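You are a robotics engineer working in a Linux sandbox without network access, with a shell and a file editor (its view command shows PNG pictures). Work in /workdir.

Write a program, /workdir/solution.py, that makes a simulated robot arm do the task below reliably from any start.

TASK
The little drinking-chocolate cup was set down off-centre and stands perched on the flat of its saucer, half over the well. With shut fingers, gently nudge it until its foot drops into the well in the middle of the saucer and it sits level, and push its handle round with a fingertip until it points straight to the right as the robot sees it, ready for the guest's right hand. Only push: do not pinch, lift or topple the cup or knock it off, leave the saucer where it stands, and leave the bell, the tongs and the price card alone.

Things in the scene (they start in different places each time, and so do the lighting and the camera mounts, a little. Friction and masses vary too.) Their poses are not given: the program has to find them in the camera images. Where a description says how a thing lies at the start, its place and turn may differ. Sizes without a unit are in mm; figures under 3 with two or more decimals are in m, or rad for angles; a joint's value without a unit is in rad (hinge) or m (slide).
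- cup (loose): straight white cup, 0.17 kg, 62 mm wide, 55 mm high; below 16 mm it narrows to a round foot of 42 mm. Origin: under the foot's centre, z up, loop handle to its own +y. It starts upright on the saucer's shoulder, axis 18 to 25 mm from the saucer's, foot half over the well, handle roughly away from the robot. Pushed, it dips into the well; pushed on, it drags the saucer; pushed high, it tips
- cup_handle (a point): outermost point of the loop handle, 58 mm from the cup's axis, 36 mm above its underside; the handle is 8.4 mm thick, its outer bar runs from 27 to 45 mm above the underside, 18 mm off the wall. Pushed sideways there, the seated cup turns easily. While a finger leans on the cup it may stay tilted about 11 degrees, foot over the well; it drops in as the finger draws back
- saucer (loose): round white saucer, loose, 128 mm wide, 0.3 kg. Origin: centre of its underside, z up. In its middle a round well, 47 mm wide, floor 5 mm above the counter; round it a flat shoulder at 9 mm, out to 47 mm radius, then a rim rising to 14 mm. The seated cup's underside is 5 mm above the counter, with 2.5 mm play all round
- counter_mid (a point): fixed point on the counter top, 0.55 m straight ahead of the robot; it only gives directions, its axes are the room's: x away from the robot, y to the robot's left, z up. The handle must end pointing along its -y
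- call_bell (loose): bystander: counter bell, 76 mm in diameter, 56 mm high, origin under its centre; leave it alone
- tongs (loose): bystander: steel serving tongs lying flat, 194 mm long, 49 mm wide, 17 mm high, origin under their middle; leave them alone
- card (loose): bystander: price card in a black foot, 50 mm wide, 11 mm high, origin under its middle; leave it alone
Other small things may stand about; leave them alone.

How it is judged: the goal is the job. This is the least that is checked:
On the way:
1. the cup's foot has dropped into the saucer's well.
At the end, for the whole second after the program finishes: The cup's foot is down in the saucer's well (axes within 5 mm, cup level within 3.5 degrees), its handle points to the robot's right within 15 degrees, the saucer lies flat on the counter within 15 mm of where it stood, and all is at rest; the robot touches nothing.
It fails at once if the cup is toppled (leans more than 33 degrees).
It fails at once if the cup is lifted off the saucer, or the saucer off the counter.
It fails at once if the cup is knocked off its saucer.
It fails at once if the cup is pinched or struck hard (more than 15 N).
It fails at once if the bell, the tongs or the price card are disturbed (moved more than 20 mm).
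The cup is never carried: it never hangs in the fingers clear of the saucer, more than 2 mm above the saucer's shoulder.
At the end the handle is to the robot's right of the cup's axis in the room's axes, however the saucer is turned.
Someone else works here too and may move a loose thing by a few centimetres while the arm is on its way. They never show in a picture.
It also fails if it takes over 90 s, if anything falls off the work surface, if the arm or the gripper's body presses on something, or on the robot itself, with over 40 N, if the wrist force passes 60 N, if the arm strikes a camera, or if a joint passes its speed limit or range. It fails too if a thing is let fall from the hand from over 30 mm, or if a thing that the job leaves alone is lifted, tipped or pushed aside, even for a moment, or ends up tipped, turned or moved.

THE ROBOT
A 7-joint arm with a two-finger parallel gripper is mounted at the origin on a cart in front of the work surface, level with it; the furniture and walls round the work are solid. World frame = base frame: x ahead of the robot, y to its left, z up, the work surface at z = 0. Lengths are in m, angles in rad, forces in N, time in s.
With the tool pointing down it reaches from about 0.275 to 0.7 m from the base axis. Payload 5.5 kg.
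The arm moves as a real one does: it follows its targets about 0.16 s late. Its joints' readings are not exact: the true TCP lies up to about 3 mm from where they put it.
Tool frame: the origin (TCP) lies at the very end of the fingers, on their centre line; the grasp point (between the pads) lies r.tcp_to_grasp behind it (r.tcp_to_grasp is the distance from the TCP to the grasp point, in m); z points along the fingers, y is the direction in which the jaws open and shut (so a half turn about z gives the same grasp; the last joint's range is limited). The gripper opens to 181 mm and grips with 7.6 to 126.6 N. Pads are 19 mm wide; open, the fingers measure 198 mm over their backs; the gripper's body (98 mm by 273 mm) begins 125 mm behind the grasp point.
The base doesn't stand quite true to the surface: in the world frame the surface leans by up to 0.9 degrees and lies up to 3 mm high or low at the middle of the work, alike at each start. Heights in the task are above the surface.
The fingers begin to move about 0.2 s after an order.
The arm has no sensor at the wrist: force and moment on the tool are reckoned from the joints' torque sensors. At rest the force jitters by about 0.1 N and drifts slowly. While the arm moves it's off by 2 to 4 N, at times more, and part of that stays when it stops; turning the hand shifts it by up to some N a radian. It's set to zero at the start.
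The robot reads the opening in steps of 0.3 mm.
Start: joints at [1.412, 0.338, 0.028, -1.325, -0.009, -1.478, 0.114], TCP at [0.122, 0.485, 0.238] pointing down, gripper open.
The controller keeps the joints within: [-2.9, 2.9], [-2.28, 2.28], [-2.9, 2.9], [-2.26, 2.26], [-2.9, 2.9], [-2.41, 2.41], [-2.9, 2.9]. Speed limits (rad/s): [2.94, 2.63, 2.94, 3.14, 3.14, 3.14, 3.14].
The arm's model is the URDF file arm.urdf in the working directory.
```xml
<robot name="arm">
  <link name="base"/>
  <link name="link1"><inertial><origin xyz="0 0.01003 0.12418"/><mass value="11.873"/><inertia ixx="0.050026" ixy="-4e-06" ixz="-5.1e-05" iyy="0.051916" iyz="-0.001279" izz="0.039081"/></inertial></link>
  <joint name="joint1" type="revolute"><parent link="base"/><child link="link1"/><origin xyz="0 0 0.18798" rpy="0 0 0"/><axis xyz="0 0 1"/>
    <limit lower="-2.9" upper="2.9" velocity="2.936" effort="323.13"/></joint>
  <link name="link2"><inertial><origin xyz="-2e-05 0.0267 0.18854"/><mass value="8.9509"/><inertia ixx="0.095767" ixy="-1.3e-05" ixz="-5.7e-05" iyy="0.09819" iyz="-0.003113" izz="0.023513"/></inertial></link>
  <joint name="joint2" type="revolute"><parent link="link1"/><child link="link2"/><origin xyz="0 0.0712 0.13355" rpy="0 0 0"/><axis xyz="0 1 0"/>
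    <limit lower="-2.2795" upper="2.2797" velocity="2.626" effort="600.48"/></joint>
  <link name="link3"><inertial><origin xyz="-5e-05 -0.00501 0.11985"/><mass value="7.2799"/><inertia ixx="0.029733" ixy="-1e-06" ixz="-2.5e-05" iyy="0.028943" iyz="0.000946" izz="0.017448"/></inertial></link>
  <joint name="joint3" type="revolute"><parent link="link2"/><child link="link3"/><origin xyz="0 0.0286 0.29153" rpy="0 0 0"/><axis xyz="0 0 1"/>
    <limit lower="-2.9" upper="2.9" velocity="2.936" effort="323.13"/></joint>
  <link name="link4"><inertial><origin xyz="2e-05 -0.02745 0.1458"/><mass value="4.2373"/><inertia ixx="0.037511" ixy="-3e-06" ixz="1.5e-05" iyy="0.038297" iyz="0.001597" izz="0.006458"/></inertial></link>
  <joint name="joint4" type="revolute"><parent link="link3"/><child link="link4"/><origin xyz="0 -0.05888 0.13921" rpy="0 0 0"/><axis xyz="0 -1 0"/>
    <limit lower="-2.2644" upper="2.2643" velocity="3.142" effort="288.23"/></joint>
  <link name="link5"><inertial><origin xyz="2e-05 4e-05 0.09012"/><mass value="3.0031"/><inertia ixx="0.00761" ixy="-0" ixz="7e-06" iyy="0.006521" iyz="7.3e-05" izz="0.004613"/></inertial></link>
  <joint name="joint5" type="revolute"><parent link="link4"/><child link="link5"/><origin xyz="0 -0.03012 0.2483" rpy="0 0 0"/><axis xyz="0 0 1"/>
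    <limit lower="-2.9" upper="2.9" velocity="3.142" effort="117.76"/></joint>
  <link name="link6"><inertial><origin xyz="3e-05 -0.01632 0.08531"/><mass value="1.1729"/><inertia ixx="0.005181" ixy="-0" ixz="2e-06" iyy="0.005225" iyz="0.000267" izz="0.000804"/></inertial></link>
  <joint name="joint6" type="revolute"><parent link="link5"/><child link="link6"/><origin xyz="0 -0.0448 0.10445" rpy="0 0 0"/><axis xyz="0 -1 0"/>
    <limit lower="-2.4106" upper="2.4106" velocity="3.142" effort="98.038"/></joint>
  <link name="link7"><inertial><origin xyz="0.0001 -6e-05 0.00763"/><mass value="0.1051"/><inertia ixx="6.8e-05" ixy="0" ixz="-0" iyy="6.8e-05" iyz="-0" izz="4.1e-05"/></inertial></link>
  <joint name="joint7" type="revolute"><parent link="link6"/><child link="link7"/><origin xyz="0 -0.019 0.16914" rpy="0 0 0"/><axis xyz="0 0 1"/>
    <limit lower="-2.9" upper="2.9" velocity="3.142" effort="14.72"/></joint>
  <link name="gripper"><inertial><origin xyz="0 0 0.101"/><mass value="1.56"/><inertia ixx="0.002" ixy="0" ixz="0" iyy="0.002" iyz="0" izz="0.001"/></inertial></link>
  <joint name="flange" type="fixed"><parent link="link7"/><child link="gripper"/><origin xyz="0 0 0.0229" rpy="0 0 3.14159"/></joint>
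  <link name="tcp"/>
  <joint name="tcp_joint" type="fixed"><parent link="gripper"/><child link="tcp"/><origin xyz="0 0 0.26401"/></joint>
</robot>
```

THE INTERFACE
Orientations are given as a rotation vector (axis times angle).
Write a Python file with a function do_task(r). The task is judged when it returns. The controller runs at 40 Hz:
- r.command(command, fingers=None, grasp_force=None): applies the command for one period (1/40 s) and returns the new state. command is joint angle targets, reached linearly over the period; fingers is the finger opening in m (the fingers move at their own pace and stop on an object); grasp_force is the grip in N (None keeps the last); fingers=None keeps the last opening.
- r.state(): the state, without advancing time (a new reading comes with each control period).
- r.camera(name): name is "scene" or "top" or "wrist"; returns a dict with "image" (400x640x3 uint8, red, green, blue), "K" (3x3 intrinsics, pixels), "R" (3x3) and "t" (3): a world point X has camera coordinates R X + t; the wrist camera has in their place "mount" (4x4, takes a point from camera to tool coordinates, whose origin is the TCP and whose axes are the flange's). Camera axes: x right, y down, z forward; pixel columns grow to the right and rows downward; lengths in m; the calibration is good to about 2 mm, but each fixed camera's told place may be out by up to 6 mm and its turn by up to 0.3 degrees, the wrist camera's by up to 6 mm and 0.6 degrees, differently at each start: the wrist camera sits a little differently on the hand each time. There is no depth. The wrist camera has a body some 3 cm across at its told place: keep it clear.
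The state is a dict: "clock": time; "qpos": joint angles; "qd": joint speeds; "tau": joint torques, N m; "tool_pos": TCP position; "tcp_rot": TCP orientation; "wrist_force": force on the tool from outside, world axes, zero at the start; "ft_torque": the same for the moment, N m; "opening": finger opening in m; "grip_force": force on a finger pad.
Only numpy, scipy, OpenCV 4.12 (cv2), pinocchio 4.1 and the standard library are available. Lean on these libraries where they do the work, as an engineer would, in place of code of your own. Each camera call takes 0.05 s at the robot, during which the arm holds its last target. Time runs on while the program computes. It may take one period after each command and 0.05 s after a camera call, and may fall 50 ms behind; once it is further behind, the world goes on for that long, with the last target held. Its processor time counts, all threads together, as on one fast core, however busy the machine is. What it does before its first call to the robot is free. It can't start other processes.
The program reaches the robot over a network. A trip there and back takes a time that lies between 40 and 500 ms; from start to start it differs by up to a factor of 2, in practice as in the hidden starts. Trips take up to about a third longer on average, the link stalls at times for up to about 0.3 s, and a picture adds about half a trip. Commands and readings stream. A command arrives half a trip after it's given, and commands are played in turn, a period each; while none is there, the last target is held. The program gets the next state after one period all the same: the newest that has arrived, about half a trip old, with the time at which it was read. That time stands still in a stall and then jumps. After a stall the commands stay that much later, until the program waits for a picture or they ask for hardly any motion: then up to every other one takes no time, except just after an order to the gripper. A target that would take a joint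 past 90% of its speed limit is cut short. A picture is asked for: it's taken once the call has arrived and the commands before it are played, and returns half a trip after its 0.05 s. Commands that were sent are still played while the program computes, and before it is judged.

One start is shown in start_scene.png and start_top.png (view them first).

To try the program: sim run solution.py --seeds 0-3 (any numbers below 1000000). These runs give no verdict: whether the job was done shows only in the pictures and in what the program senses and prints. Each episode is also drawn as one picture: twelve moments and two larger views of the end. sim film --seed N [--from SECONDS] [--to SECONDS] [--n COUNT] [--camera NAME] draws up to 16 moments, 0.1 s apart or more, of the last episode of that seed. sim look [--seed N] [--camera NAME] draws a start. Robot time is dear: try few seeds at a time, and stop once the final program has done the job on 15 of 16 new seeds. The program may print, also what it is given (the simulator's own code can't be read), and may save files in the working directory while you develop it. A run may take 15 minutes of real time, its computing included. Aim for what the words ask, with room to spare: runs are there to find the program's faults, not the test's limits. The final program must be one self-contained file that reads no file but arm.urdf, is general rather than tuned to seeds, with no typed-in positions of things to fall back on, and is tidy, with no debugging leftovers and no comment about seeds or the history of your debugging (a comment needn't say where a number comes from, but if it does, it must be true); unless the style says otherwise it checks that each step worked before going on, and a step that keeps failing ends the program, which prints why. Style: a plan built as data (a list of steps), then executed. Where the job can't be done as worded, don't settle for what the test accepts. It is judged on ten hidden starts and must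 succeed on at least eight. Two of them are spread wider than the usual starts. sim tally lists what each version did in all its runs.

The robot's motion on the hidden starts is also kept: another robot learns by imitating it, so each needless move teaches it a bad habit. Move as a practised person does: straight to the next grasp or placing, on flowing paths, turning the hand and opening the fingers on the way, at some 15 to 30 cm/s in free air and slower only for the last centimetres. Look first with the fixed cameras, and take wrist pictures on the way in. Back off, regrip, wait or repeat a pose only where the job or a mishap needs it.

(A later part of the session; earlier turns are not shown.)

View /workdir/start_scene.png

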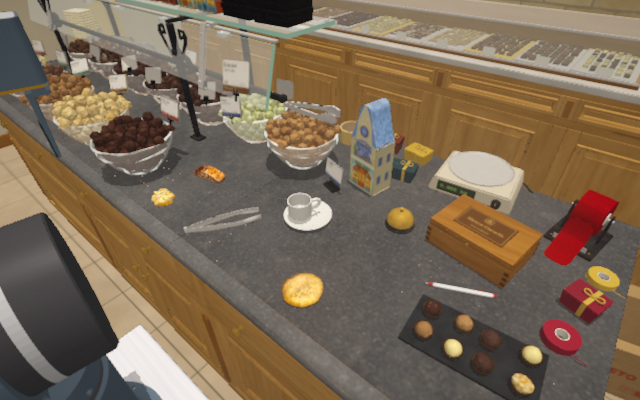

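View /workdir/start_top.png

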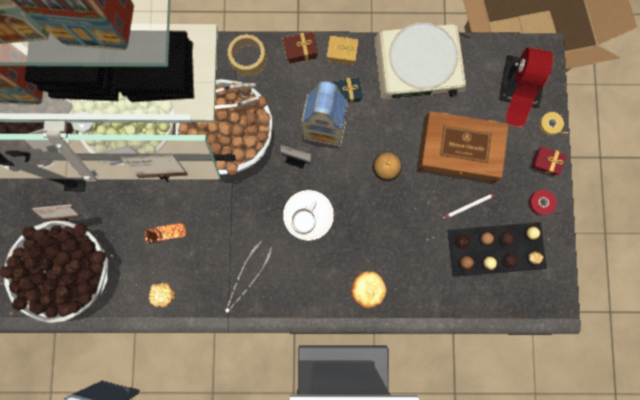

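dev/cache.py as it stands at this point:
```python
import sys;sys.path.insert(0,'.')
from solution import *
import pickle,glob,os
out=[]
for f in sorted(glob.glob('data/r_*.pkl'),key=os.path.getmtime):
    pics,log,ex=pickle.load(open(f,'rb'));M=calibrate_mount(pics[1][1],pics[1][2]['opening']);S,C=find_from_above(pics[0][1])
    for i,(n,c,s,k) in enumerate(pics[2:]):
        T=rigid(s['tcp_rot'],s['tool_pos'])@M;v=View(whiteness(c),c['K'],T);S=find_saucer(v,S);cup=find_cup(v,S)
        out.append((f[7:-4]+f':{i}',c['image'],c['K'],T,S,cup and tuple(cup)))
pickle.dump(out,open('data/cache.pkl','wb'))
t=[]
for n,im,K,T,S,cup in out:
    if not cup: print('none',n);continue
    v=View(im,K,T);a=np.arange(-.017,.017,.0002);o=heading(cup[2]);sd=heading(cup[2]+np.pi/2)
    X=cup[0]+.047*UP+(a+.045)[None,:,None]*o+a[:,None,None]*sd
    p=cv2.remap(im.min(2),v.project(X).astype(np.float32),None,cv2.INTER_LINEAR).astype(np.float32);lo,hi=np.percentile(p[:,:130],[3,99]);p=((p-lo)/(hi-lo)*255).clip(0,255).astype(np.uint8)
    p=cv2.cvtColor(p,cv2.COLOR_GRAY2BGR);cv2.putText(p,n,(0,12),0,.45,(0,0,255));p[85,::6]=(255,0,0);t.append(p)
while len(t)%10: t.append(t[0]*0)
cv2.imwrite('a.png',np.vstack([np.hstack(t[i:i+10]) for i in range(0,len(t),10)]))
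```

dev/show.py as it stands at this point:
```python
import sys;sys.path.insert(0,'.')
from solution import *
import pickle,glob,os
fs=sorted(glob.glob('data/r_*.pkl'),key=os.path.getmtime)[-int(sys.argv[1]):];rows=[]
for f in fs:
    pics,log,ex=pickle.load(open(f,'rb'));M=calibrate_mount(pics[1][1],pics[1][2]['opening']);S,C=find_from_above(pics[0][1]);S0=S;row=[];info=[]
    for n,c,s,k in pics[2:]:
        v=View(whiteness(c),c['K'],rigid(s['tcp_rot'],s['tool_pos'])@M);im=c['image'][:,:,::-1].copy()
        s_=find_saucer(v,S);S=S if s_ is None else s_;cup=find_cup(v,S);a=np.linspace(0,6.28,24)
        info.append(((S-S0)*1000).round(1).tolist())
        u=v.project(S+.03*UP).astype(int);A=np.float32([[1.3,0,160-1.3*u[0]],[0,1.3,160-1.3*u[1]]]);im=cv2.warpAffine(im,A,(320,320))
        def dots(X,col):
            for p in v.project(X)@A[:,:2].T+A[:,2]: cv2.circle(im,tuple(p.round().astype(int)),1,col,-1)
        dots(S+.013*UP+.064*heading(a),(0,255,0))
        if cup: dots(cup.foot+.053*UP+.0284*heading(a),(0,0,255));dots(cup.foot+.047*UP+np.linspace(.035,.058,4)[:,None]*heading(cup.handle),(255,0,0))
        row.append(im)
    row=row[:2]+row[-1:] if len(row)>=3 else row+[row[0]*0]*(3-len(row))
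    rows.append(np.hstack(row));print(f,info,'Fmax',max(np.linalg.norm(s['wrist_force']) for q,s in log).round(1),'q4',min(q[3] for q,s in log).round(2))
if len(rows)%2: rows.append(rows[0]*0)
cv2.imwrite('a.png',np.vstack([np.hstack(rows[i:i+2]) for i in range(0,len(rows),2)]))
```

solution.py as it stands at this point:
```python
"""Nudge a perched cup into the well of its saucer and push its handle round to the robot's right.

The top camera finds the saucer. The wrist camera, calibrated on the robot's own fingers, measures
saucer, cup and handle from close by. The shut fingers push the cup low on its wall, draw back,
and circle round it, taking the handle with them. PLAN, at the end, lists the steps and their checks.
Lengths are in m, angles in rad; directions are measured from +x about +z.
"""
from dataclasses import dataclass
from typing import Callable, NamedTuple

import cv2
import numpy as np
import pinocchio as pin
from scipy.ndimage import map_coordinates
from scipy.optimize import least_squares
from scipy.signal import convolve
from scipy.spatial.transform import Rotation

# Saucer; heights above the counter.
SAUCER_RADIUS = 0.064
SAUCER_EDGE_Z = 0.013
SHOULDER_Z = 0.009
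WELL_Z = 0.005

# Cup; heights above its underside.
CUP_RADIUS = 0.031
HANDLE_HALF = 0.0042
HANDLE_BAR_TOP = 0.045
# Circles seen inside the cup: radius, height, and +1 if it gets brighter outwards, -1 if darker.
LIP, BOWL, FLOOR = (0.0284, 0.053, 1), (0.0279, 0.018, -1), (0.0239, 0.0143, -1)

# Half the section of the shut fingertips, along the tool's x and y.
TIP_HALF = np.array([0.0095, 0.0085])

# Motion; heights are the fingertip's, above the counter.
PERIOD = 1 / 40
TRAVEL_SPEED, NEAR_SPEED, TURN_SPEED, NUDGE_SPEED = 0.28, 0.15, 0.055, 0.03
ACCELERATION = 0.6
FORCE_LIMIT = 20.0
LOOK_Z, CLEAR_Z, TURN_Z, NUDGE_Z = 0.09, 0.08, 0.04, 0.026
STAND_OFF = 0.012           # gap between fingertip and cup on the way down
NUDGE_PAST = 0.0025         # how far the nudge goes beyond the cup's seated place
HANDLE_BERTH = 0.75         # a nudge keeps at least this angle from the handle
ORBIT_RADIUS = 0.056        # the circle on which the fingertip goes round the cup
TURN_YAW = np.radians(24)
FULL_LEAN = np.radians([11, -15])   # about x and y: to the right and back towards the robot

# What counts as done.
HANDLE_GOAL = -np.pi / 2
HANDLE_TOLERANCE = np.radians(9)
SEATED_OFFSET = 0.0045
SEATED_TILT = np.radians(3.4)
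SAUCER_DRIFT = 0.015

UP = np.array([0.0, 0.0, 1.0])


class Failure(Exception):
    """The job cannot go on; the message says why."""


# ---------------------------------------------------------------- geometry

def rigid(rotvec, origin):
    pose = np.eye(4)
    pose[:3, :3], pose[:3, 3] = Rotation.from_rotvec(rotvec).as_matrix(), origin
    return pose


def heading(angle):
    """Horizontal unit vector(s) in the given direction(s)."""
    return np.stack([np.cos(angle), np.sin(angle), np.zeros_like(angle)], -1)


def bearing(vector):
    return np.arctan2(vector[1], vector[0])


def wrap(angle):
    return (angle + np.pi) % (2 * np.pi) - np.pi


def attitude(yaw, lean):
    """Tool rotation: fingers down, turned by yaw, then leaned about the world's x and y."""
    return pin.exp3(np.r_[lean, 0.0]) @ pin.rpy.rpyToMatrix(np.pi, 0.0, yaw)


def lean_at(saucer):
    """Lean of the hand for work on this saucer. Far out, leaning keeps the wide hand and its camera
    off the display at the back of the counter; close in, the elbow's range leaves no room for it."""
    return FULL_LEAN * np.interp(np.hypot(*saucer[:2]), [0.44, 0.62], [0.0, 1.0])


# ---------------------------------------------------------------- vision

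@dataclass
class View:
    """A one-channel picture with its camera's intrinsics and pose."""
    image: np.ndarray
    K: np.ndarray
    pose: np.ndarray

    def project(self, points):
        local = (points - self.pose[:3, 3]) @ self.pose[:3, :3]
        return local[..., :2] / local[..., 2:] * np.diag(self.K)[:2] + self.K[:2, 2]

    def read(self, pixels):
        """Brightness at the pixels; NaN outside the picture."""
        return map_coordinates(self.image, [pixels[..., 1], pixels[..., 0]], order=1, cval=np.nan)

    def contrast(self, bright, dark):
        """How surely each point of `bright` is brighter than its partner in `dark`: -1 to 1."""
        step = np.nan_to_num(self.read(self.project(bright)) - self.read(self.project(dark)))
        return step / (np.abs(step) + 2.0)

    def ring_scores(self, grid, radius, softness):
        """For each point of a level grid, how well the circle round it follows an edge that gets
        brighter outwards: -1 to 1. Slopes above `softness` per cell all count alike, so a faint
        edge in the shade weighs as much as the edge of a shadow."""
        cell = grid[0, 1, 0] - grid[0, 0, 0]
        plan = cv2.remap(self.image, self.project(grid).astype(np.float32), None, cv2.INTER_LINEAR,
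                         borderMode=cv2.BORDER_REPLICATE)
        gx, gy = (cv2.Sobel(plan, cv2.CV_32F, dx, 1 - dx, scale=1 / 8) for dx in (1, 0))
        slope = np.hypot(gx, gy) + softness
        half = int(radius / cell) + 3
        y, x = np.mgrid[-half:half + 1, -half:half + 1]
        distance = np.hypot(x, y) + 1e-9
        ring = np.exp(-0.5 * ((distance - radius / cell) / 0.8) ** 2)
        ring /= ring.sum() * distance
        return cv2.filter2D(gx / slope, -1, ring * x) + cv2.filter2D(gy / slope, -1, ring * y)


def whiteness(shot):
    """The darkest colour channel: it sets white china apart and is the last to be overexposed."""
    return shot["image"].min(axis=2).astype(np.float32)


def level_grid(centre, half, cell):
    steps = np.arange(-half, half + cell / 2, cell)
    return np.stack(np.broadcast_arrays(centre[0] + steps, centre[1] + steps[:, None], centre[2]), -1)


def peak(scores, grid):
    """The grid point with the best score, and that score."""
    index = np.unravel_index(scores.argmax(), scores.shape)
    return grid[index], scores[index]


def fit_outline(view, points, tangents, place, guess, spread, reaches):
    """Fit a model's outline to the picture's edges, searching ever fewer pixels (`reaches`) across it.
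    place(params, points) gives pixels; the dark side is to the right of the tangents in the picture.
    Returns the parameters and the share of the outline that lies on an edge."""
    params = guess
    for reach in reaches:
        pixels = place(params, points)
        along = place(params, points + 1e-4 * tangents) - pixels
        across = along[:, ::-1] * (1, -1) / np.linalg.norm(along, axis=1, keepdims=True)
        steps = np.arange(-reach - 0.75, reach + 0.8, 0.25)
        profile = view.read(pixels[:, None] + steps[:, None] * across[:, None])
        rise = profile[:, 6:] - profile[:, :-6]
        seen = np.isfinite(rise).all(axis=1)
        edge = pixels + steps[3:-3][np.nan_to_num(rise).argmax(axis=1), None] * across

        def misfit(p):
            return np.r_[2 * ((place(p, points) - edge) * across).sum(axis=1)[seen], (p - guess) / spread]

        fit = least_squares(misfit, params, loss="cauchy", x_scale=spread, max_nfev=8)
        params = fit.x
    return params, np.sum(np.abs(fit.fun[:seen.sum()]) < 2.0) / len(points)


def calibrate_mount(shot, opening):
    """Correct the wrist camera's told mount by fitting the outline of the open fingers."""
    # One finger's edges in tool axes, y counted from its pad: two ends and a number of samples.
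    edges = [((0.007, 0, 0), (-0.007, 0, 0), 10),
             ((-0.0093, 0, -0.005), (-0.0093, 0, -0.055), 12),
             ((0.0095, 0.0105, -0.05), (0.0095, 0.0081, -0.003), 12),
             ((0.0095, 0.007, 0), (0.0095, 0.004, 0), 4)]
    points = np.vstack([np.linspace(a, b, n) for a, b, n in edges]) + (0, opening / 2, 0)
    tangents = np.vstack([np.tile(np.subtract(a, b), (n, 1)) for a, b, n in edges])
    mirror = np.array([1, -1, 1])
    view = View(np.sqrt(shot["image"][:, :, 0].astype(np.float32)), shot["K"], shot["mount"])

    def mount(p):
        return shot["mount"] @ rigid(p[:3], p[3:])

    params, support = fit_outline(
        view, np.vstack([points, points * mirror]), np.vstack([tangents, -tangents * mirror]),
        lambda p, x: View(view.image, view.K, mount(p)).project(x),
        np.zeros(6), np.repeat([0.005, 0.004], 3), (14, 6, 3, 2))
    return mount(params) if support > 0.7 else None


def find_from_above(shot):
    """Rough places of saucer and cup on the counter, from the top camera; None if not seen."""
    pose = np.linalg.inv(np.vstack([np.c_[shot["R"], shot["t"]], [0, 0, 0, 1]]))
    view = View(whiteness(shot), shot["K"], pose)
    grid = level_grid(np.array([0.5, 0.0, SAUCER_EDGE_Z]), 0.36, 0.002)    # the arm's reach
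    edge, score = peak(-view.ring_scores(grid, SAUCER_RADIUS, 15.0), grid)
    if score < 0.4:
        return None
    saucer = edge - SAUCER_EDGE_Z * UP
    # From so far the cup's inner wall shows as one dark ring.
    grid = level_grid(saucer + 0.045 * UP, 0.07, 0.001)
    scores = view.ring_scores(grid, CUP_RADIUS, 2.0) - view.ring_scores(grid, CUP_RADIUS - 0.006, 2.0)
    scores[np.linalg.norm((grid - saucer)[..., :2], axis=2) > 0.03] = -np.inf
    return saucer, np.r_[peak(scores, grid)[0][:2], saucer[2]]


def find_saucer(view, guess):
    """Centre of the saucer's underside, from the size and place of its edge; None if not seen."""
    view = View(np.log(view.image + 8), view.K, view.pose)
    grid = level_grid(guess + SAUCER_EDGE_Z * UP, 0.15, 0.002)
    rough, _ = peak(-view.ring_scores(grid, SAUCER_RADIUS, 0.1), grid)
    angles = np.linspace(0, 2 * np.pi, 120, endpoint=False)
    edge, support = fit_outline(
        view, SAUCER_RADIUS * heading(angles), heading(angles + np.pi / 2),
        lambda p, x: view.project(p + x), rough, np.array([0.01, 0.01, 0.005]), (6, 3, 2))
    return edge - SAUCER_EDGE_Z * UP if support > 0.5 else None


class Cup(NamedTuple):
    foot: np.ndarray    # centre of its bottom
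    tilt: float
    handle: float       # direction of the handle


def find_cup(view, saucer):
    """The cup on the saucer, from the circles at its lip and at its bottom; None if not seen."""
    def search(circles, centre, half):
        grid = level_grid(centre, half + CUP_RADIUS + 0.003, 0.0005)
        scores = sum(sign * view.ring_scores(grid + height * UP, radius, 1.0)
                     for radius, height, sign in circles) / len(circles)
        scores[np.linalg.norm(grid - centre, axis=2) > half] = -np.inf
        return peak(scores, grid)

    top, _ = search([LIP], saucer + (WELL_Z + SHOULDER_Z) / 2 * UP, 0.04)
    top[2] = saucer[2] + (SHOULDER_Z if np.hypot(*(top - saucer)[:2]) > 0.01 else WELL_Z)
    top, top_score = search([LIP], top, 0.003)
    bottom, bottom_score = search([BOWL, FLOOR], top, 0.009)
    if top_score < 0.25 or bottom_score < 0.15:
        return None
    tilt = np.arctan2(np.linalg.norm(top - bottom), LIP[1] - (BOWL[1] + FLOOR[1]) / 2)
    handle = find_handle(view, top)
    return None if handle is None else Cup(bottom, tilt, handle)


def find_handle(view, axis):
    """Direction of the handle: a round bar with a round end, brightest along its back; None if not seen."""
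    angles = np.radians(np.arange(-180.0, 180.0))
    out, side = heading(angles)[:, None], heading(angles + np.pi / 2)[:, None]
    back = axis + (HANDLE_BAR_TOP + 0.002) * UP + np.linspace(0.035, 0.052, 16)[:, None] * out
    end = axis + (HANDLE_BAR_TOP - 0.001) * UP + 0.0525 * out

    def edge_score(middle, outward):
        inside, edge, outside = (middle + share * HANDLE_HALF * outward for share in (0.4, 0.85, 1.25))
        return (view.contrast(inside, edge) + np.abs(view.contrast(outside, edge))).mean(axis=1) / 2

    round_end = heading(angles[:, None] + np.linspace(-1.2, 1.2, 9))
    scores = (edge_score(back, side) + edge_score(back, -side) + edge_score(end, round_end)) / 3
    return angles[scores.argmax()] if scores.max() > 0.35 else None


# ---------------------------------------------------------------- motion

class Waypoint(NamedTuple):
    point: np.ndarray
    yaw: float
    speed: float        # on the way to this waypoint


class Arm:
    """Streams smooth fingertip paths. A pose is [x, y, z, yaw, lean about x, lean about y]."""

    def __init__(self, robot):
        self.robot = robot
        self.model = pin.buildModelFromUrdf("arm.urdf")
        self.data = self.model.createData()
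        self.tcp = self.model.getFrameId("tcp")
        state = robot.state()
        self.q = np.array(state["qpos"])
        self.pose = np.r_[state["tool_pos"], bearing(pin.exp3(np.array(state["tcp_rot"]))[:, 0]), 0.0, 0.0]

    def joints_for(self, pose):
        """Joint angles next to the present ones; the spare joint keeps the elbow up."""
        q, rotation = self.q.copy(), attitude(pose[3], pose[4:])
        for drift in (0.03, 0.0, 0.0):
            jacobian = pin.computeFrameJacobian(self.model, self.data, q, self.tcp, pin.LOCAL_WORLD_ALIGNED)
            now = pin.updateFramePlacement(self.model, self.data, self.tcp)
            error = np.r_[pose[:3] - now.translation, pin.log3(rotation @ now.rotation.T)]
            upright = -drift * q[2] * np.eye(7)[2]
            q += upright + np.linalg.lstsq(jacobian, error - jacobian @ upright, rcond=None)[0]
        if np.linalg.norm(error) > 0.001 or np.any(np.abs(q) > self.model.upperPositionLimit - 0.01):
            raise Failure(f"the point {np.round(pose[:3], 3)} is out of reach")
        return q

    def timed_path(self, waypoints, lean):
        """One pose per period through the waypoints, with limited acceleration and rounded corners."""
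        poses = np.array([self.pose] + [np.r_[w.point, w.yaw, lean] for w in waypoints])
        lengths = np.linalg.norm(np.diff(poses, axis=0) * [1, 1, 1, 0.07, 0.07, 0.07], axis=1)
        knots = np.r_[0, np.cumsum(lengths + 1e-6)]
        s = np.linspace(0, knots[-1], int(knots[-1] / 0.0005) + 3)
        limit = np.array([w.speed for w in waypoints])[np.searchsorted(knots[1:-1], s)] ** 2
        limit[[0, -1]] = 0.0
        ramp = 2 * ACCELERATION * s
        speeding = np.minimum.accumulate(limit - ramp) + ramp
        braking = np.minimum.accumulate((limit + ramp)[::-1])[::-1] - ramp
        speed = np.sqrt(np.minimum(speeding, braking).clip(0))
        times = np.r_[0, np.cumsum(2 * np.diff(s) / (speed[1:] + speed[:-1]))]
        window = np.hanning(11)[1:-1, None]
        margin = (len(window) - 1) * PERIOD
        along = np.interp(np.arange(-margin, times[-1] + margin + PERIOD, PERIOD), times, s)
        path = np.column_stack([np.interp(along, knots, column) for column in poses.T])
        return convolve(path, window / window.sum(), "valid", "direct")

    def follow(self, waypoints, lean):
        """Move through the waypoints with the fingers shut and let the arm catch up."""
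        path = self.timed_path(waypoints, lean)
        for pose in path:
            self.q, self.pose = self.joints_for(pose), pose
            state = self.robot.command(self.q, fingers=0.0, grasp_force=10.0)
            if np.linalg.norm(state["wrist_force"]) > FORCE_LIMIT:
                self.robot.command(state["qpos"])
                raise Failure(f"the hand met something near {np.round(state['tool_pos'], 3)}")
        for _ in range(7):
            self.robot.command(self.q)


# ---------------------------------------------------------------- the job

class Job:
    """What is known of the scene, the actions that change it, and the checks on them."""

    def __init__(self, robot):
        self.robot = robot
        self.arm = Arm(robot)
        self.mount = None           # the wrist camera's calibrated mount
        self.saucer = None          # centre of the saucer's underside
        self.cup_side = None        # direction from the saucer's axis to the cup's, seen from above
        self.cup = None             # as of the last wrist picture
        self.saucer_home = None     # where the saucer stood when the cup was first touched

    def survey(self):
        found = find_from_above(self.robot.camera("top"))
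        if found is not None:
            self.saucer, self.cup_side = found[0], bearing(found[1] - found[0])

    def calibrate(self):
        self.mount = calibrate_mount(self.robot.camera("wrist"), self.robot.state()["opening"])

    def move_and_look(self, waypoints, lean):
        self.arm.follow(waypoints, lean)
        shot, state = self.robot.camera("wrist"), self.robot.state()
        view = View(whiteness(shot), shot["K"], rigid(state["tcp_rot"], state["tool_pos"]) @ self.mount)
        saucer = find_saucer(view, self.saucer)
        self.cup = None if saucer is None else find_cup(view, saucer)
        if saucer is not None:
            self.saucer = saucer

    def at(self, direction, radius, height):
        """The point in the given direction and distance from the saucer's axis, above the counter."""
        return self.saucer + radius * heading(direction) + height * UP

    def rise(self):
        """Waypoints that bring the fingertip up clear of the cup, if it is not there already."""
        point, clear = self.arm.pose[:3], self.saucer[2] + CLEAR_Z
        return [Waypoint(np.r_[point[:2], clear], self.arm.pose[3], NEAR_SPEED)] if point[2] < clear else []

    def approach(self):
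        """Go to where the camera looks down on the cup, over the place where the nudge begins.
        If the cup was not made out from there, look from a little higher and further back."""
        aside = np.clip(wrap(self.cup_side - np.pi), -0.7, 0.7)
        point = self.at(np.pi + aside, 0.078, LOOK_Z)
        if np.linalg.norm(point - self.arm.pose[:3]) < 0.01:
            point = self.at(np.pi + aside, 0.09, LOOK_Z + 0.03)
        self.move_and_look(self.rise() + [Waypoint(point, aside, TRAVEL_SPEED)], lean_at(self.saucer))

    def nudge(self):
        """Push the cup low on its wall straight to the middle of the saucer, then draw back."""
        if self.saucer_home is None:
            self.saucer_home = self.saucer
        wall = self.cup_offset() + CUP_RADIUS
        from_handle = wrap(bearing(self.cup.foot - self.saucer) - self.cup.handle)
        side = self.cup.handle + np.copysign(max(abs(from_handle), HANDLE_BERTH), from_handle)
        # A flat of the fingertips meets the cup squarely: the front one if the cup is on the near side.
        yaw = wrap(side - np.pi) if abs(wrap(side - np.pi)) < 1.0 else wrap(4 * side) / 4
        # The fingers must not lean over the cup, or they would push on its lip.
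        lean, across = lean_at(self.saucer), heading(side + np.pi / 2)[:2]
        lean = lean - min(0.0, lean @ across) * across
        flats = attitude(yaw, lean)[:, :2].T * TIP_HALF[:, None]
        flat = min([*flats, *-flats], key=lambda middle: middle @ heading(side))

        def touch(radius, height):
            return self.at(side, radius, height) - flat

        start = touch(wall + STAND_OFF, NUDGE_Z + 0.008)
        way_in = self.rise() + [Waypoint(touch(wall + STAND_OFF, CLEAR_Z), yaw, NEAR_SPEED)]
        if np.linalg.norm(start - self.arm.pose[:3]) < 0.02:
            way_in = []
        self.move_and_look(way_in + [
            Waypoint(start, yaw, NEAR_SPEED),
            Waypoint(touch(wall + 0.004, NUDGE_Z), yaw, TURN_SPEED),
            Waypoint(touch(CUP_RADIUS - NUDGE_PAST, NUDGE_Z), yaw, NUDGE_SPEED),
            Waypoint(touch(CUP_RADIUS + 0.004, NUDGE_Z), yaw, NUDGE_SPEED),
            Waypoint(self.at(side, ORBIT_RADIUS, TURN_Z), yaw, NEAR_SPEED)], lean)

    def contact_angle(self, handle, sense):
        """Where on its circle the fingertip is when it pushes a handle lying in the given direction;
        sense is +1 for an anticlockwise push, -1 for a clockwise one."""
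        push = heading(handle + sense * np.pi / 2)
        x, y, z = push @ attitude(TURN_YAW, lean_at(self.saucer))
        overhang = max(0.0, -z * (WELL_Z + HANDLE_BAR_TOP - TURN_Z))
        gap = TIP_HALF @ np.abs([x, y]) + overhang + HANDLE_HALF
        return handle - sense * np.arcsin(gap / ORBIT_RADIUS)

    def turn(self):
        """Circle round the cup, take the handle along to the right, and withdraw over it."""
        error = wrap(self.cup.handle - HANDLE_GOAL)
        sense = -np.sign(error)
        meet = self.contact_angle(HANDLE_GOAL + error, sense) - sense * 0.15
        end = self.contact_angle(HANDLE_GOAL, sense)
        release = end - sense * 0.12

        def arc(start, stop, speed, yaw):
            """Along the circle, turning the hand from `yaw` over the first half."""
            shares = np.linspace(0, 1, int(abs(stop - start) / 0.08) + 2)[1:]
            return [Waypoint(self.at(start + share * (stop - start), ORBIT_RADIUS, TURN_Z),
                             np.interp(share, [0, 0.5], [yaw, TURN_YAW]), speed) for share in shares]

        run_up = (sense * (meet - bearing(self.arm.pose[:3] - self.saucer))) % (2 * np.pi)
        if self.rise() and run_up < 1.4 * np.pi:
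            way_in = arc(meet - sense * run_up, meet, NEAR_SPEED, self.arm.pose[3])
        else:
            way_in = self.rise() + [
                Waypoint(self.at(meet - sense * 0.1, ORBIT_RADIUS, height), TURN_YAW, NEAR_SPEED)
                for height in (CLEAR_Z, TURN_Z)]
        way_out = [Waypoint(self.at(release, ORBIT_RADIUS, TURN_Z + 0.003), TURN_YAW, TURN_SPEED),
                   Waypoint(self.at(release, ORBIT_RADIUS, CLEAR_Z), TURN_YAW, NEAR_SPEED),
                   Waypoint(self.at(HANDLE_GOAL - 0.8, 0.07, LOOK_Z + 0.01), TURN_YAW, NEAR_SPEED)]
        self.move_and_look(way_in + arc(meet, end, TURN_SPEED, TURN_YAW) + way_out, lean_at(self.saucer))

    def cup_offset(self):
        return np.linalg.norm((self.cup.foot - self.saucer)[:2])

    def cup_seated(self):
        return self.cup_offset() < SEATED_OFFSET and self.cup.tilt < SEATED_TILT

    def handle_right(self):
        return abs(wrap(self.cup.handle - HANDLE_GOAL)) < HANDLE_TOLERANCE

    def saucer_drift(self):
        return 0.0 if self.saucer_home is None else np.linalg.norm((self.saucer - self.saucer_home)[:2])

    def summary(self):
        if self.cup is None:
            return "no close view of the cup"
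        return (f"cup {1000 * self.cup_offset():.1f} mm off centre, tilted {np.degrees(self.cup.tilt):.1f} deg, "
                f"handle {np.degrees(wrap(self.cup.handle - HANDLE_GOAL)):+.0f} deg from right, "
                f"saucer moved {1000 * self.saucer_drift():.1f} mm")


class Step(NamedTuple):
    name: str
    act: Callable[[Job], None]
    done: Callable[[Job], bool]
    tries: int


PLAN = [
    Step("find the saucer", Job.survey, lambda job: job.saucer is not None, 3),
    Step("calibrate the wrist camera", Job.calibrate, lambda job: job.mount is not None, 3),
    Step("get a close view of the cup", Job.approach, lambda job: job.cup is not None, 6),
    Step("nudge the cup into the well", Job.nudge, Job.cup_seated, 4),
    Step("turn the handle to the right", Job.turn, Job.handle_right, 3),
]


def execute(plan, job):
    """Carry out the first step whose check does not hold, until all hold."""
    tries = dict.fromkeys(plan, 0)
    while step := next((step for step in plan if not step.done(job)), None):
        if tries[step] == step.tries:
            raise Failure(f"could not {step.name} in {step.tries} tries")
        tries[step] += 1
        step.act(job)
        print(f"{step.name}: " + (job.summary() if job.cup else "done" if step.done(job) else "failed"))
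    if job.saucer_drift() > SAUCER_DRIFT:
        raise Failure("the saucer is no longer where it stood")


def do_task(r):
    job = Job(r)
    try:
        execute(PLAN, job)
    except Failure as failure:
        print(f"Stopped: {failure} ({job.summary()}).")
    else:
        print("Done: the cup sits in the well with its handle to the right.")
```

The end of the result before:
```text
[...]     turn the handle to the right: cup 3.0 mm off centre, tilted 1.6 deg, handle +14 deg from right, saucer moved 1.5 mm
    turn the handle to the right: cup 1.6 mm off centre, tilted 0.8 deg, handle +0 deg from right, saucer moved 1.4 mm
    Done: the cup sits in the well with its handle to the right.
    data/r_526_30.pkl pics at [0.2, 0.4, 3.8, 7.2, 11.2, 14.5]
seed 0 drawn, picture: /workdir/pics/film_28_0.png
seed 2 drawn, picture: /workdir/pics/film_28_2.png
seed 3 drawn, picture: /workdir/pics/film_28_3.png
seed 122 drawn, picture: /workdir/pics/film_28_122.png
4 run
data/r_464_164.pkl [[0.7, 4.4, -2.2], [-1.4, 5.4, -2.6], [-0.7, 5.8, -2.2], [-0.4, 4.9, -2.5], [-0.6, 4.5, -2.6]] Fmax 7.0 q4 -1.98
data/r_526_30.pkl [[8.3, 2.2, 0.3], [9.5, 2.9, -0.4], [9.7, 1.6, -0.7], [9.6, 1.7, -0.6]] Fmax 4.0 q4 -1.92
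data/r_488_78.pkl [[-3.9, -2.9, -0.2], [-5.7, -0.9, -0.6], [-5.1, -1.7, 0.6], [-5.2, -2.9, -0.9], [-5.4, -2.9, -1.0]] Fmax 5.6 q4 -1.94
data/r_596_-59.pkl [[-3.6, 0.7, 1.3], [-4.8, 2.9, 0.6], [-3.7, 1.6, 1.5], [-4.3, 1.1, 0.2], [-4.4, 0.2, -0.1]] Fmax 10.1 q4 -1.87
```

```bash
cd /workdir; python - <<'E'
s=open('solution.py').read()
def rep(a,b,n=1):
    global s
    assert s.count(a)==n,a
    s=s.replace(a,b)
rep("NUDGE_PAST = 0.0025 ","NUDGE_PAST = 0.004  ")
rep("np.radians([11, -15])  ","np.radians([11, -16])  ")
rep("TURN_YAW = np.radians(24)","TURN_YAW = np.radians(23)   # of the hand while it circles; keeps its long side clear of the display")
rep("0.09, 0.08, 0.04, 0.026","0.09, 0.08, 0.041, 0.026")
rep('''TIP_HALF = np.array([0.0095, 0.0085])
''','''TIP_HALF = np.array([0.0095, 0.0085])
# Corners, in tool axes, of a hull round the shut fingers.
FINGER_HULL = np.array([(sx * x, sy * y, z) for x, y, z in [(0.011, 0.01, 0.001), (0.02, 0.025, -0.11)]
                        for sx in (1, -1) for sy in (1, -1)])
''')
rep('''    def contrast(self''','''    def without(self, corners):
        """The same view with what lies behind the hull of these points blanked out."""
        hull = cv2.convexHull(self.project(corners).round().astype(np.int32))
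        hidden = cv2.fillConvexPoly(np.zeros(self.image.shape, np.uint8), hull, 1)
        return View(np.where(hidden, np.nan, self.image), self.K, self.pose)

    def contrast(self''')
a=s.index("class Cup(");b=s.index("    def edge_score")
s=s[:a]+'''class Cup(NamedTuple):
    foot: np.ndarray    # centre of its bottom
    axis: np.ndarray    # unit vector, upwards
    handle: float       # direction of the handle

    @property
    def tilt(self):
        return np.arccos(self.axis[2])


def find_cup(view, saucer, fingers):
    """The cup on the saucer, from the circles at its lip and at its bottom; None if not seen."""
    def search(circles, centre, half):
        """The foot's place, within `half` of centre, at which an upright cup shows these circles."""
        grid = level_grid(centre, half + CUP_RADIUS + 0.003, 0.0005)
        scores = sum(sign * view.ring_scores(grid + height * UP, radius, 1.0)
                     for radius, height, sign in circles) / len(circles)
        scores[np.linalg.norm(grid - centre, axis=2) > half] = -np.inf
        return peak(scores, grid)

    rough, _ = search([LIP], saucer + (WELL_Z + SHOULDER_Z) / 2 * UP, 0.04)
    rests_on = SHOULDER_Z if np.hypot(*(rough - saucer)[:2]) > 0.01 else WELL_Z
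    by_lip, lip_score = search([LIP], np.r_[rough[:2], saucer[2] + rests_on], 0.003)
    foot, bottom_score = search([BOWL, FLOOR], by_lip, 0.009)
    if lip_score < 0.3 or bottom_score < 0.2:
        return None
    axis = by_lip - foot + (LIP[1] - (BOWL[1] + FLOOR[1]) / 2) * UP
    axis /= np.linalg.norm(axis)
    handle = find_handle(view.without(fingers), by_lip + LIP[1] * UP, axis)
    return None if handle is None else Cup(foot, axis, handle)


def find_handle(view, lip, axis):
    """Direction of the handle: a round bar with a round end, brightest along its back; None if not seen."""
    angles = np.radians(np.arange(-180.0, 180.0))[:, None]
    tipped = pin.exp3(np.cross(UP, axis)).T
    out, side = heading(angles) @ tipped, heading(angles + np.pi / 2) @ tipped
    round_end = heading(angles + np.linspace(-1.2, 1.2, 9)) @ tipped
    back = lip - 0.006 * axis + np.linspace(0.035, 0.052, 16)[:, None] * out
    end = lip - 0.009 * axis + 0.0525 * out

'''+s[b:]
rep('''    round_end = heading(angles[:, None] + np.linspace(-1.2, 1.2, 9))
''','')
rep("return angles[scores.argmax()] if","return angles[scores.argmax(), 0] if")
rep('''        view = View(whiteness(shot), shot["K"], rigid(state["tcp_rot"], state["tool_pos"]) @ self.mount)
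''','''        tool = rigid(state["tcp_rot"], state["tool_pos"])
        view = View(whiteness(shot), shot["K"], tool @ self.mount)
        fingers = FINGER_HULL @ tool[:3, :3].T + tool[:3, 3]
''')
rep("else find_cup(view, saucer)","else find_cup(view, saucer, fingers)")
rep('''        from_handle = wrap(bearing(self.cup.foot - self.saucer) - self.cup.handle)
''','''        offset = self.cup.foot - self.saucer
        if self.cup.tilt > SEATED_TILT:     # a cup that hangs on the well's edge leans away from that edge
            offset = offset - 0.04 * self.cup.axis
        from_handle = wrap(bearing(offset) - self.cup.handle)
''')
open('solution.py','w').write(s)
E
for f in dev/cache.py dev/show.py; do sed -i "s/find_cup(v,S)/find_cup(v,S,FINGER_HULL@pin.exp3(s['tcp_rot']).T+s['tool_pos'])/" $f; done
sed -i "s/cup.foot+.053\*UP/cup.foot+.016*UP+.037*cup.axis/; s/cup.foot+.047\*UP/cup.foot+.016*UP+.031*cup.axis/" dev/show.py
python dev/cache.py; python - <<'E'
import pickle,numpy as np
for n,im,K,T,S,c in pickle.load(open('data/cache.pkl','rb')):
    print(n,c and (round(np.linalg.norm((c[0]-S)[:2])*1e3,1),np.degrees([np.arccos(c[1][2]),c[2]]).round(1)))
E
```

View /workdir/a.png

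```text
654_130:0 (np.float64(23.0), array([ 0.8, 23. ]))
654_130:1 (np.float64(2.5), array([ 1.1, 23. ]))
654_130:2 (np.float64(1.5), array([  1.7, -92. ]))
446_162:0 (np.float64(19.1), array([ 0.8, 14. ]))
446_162:1 (np.float64(1.1), array([ 0.8, 15. ]))
446_162:2 (np.float64(2.1), array([  0.8, -90. ]))
654_144:0 (np.float64(20.9), array([  0.8, -25. ]))
654_144:1 (np.float64(2.7), array([  1.7, -24. ]))
654_144:2 (np.float64(2.1), array([  0.8, -89. ]))
450_-91:0 (np.float64(24.0), array([ 0.8, 16. ]))
450_-91:1 (np.float64(2.5), array([ 0.8, 10. ]))
450_-91:2 (np.float64(2.2), array([  0.8, -89. ]))
680_-51:0 (np.float64(20.1), array([1.7, 4. ]))
680_-51:1 (np.float64(2.5), array([1.7, 6. ]))
680_-51:2 (np.float64(3.4), array([  1.6, -89. ]))
540_-119:0 (np.float64(19.3), array([  0.8, -17. ]))
540_-119:1 (np.float64(1.8), array([  1.1, -13. ]))
540_-119:2 (np.float64(2.7), array([  1.7, -90. ]))
482_-65:0 (np.float64(21.5), array([  0.8, -12. ]))
482_-65:1 (np.float64(2.5), array([  0., -10.]))
482_-65:2 (np.float64(1.8), array([  0.8, -90. ]))
588_8:0 (np.float64(20.1), array([  1.1, -40. ]))
588_8:1 (np.float64(1.1), array([  0.8, -40. ]))
588_8:2 (np.float64(2.5), array([  0.8, -92. ]))
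570_30:0 (np.float64(23.3), array([  0., -19.]))
570_30:1 (np.float64(2.1), array([  0., -25.]))
570_30:2 (np.float64(2.7), array([  0.8, -91. ]))
570_30:3 (np.float64(2.7), array([  0.8, -91. ]))
570_30:4 (np.float64(2.7), array([  0.8, -91. ]))
570_30:5 (np.float64(2.7), array([  0.8, -91. ]))
464_164:0 (np.float64(19.1), array([  0.8, -34. ]))
464_164:1 (np.float64(4.9), array([  7.3, -40. ]))
464_164:2 (np.float64(0.5), array([  0., -43.]))
464_164:3 (np.float64(2.2), array([   1.1, -103. ]))
464_164:4 (np.float64(1.6), array([  0.8, -95. ]))
526_30:0 (np.float64(19.6), array([  0.8, -31. ]))
526_30:1 (np.float64(2.2), array([  0.8, -33. ]))
526_30:2 (np.float64(3.0), array([  1.6, -75. ]))
526_30:3 (np.float64(1.6), array([  0.8, -90. ]))
488_78:0 (np.float64(21.4), array([  0.8, -38. ]))
488_78:1 (np.float64(3.2), array([  5.6, -40. ]))
488_78:2 (np.float64(2.5), array([  1.6, -40. ]))
488_78:3 (np.float64(2.5), array([   1.6, -105. ]))
488_78:4 (np.float64(2.1), array([  0.8, -93. ]))
596_-59:0 (np.float64(20.9), array([  1.6, -20. ]))
596_-59:1 (np.float64(5.8), array([ 8., 85.]))
596_-59:2 (np.float64(1.8), array([  0., -26.]))
596_-59:3 (np.float64(2.2), array([  0., -74.]))
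596_-59:4 (np.float64(2.1), array([  0., -92.]))
```

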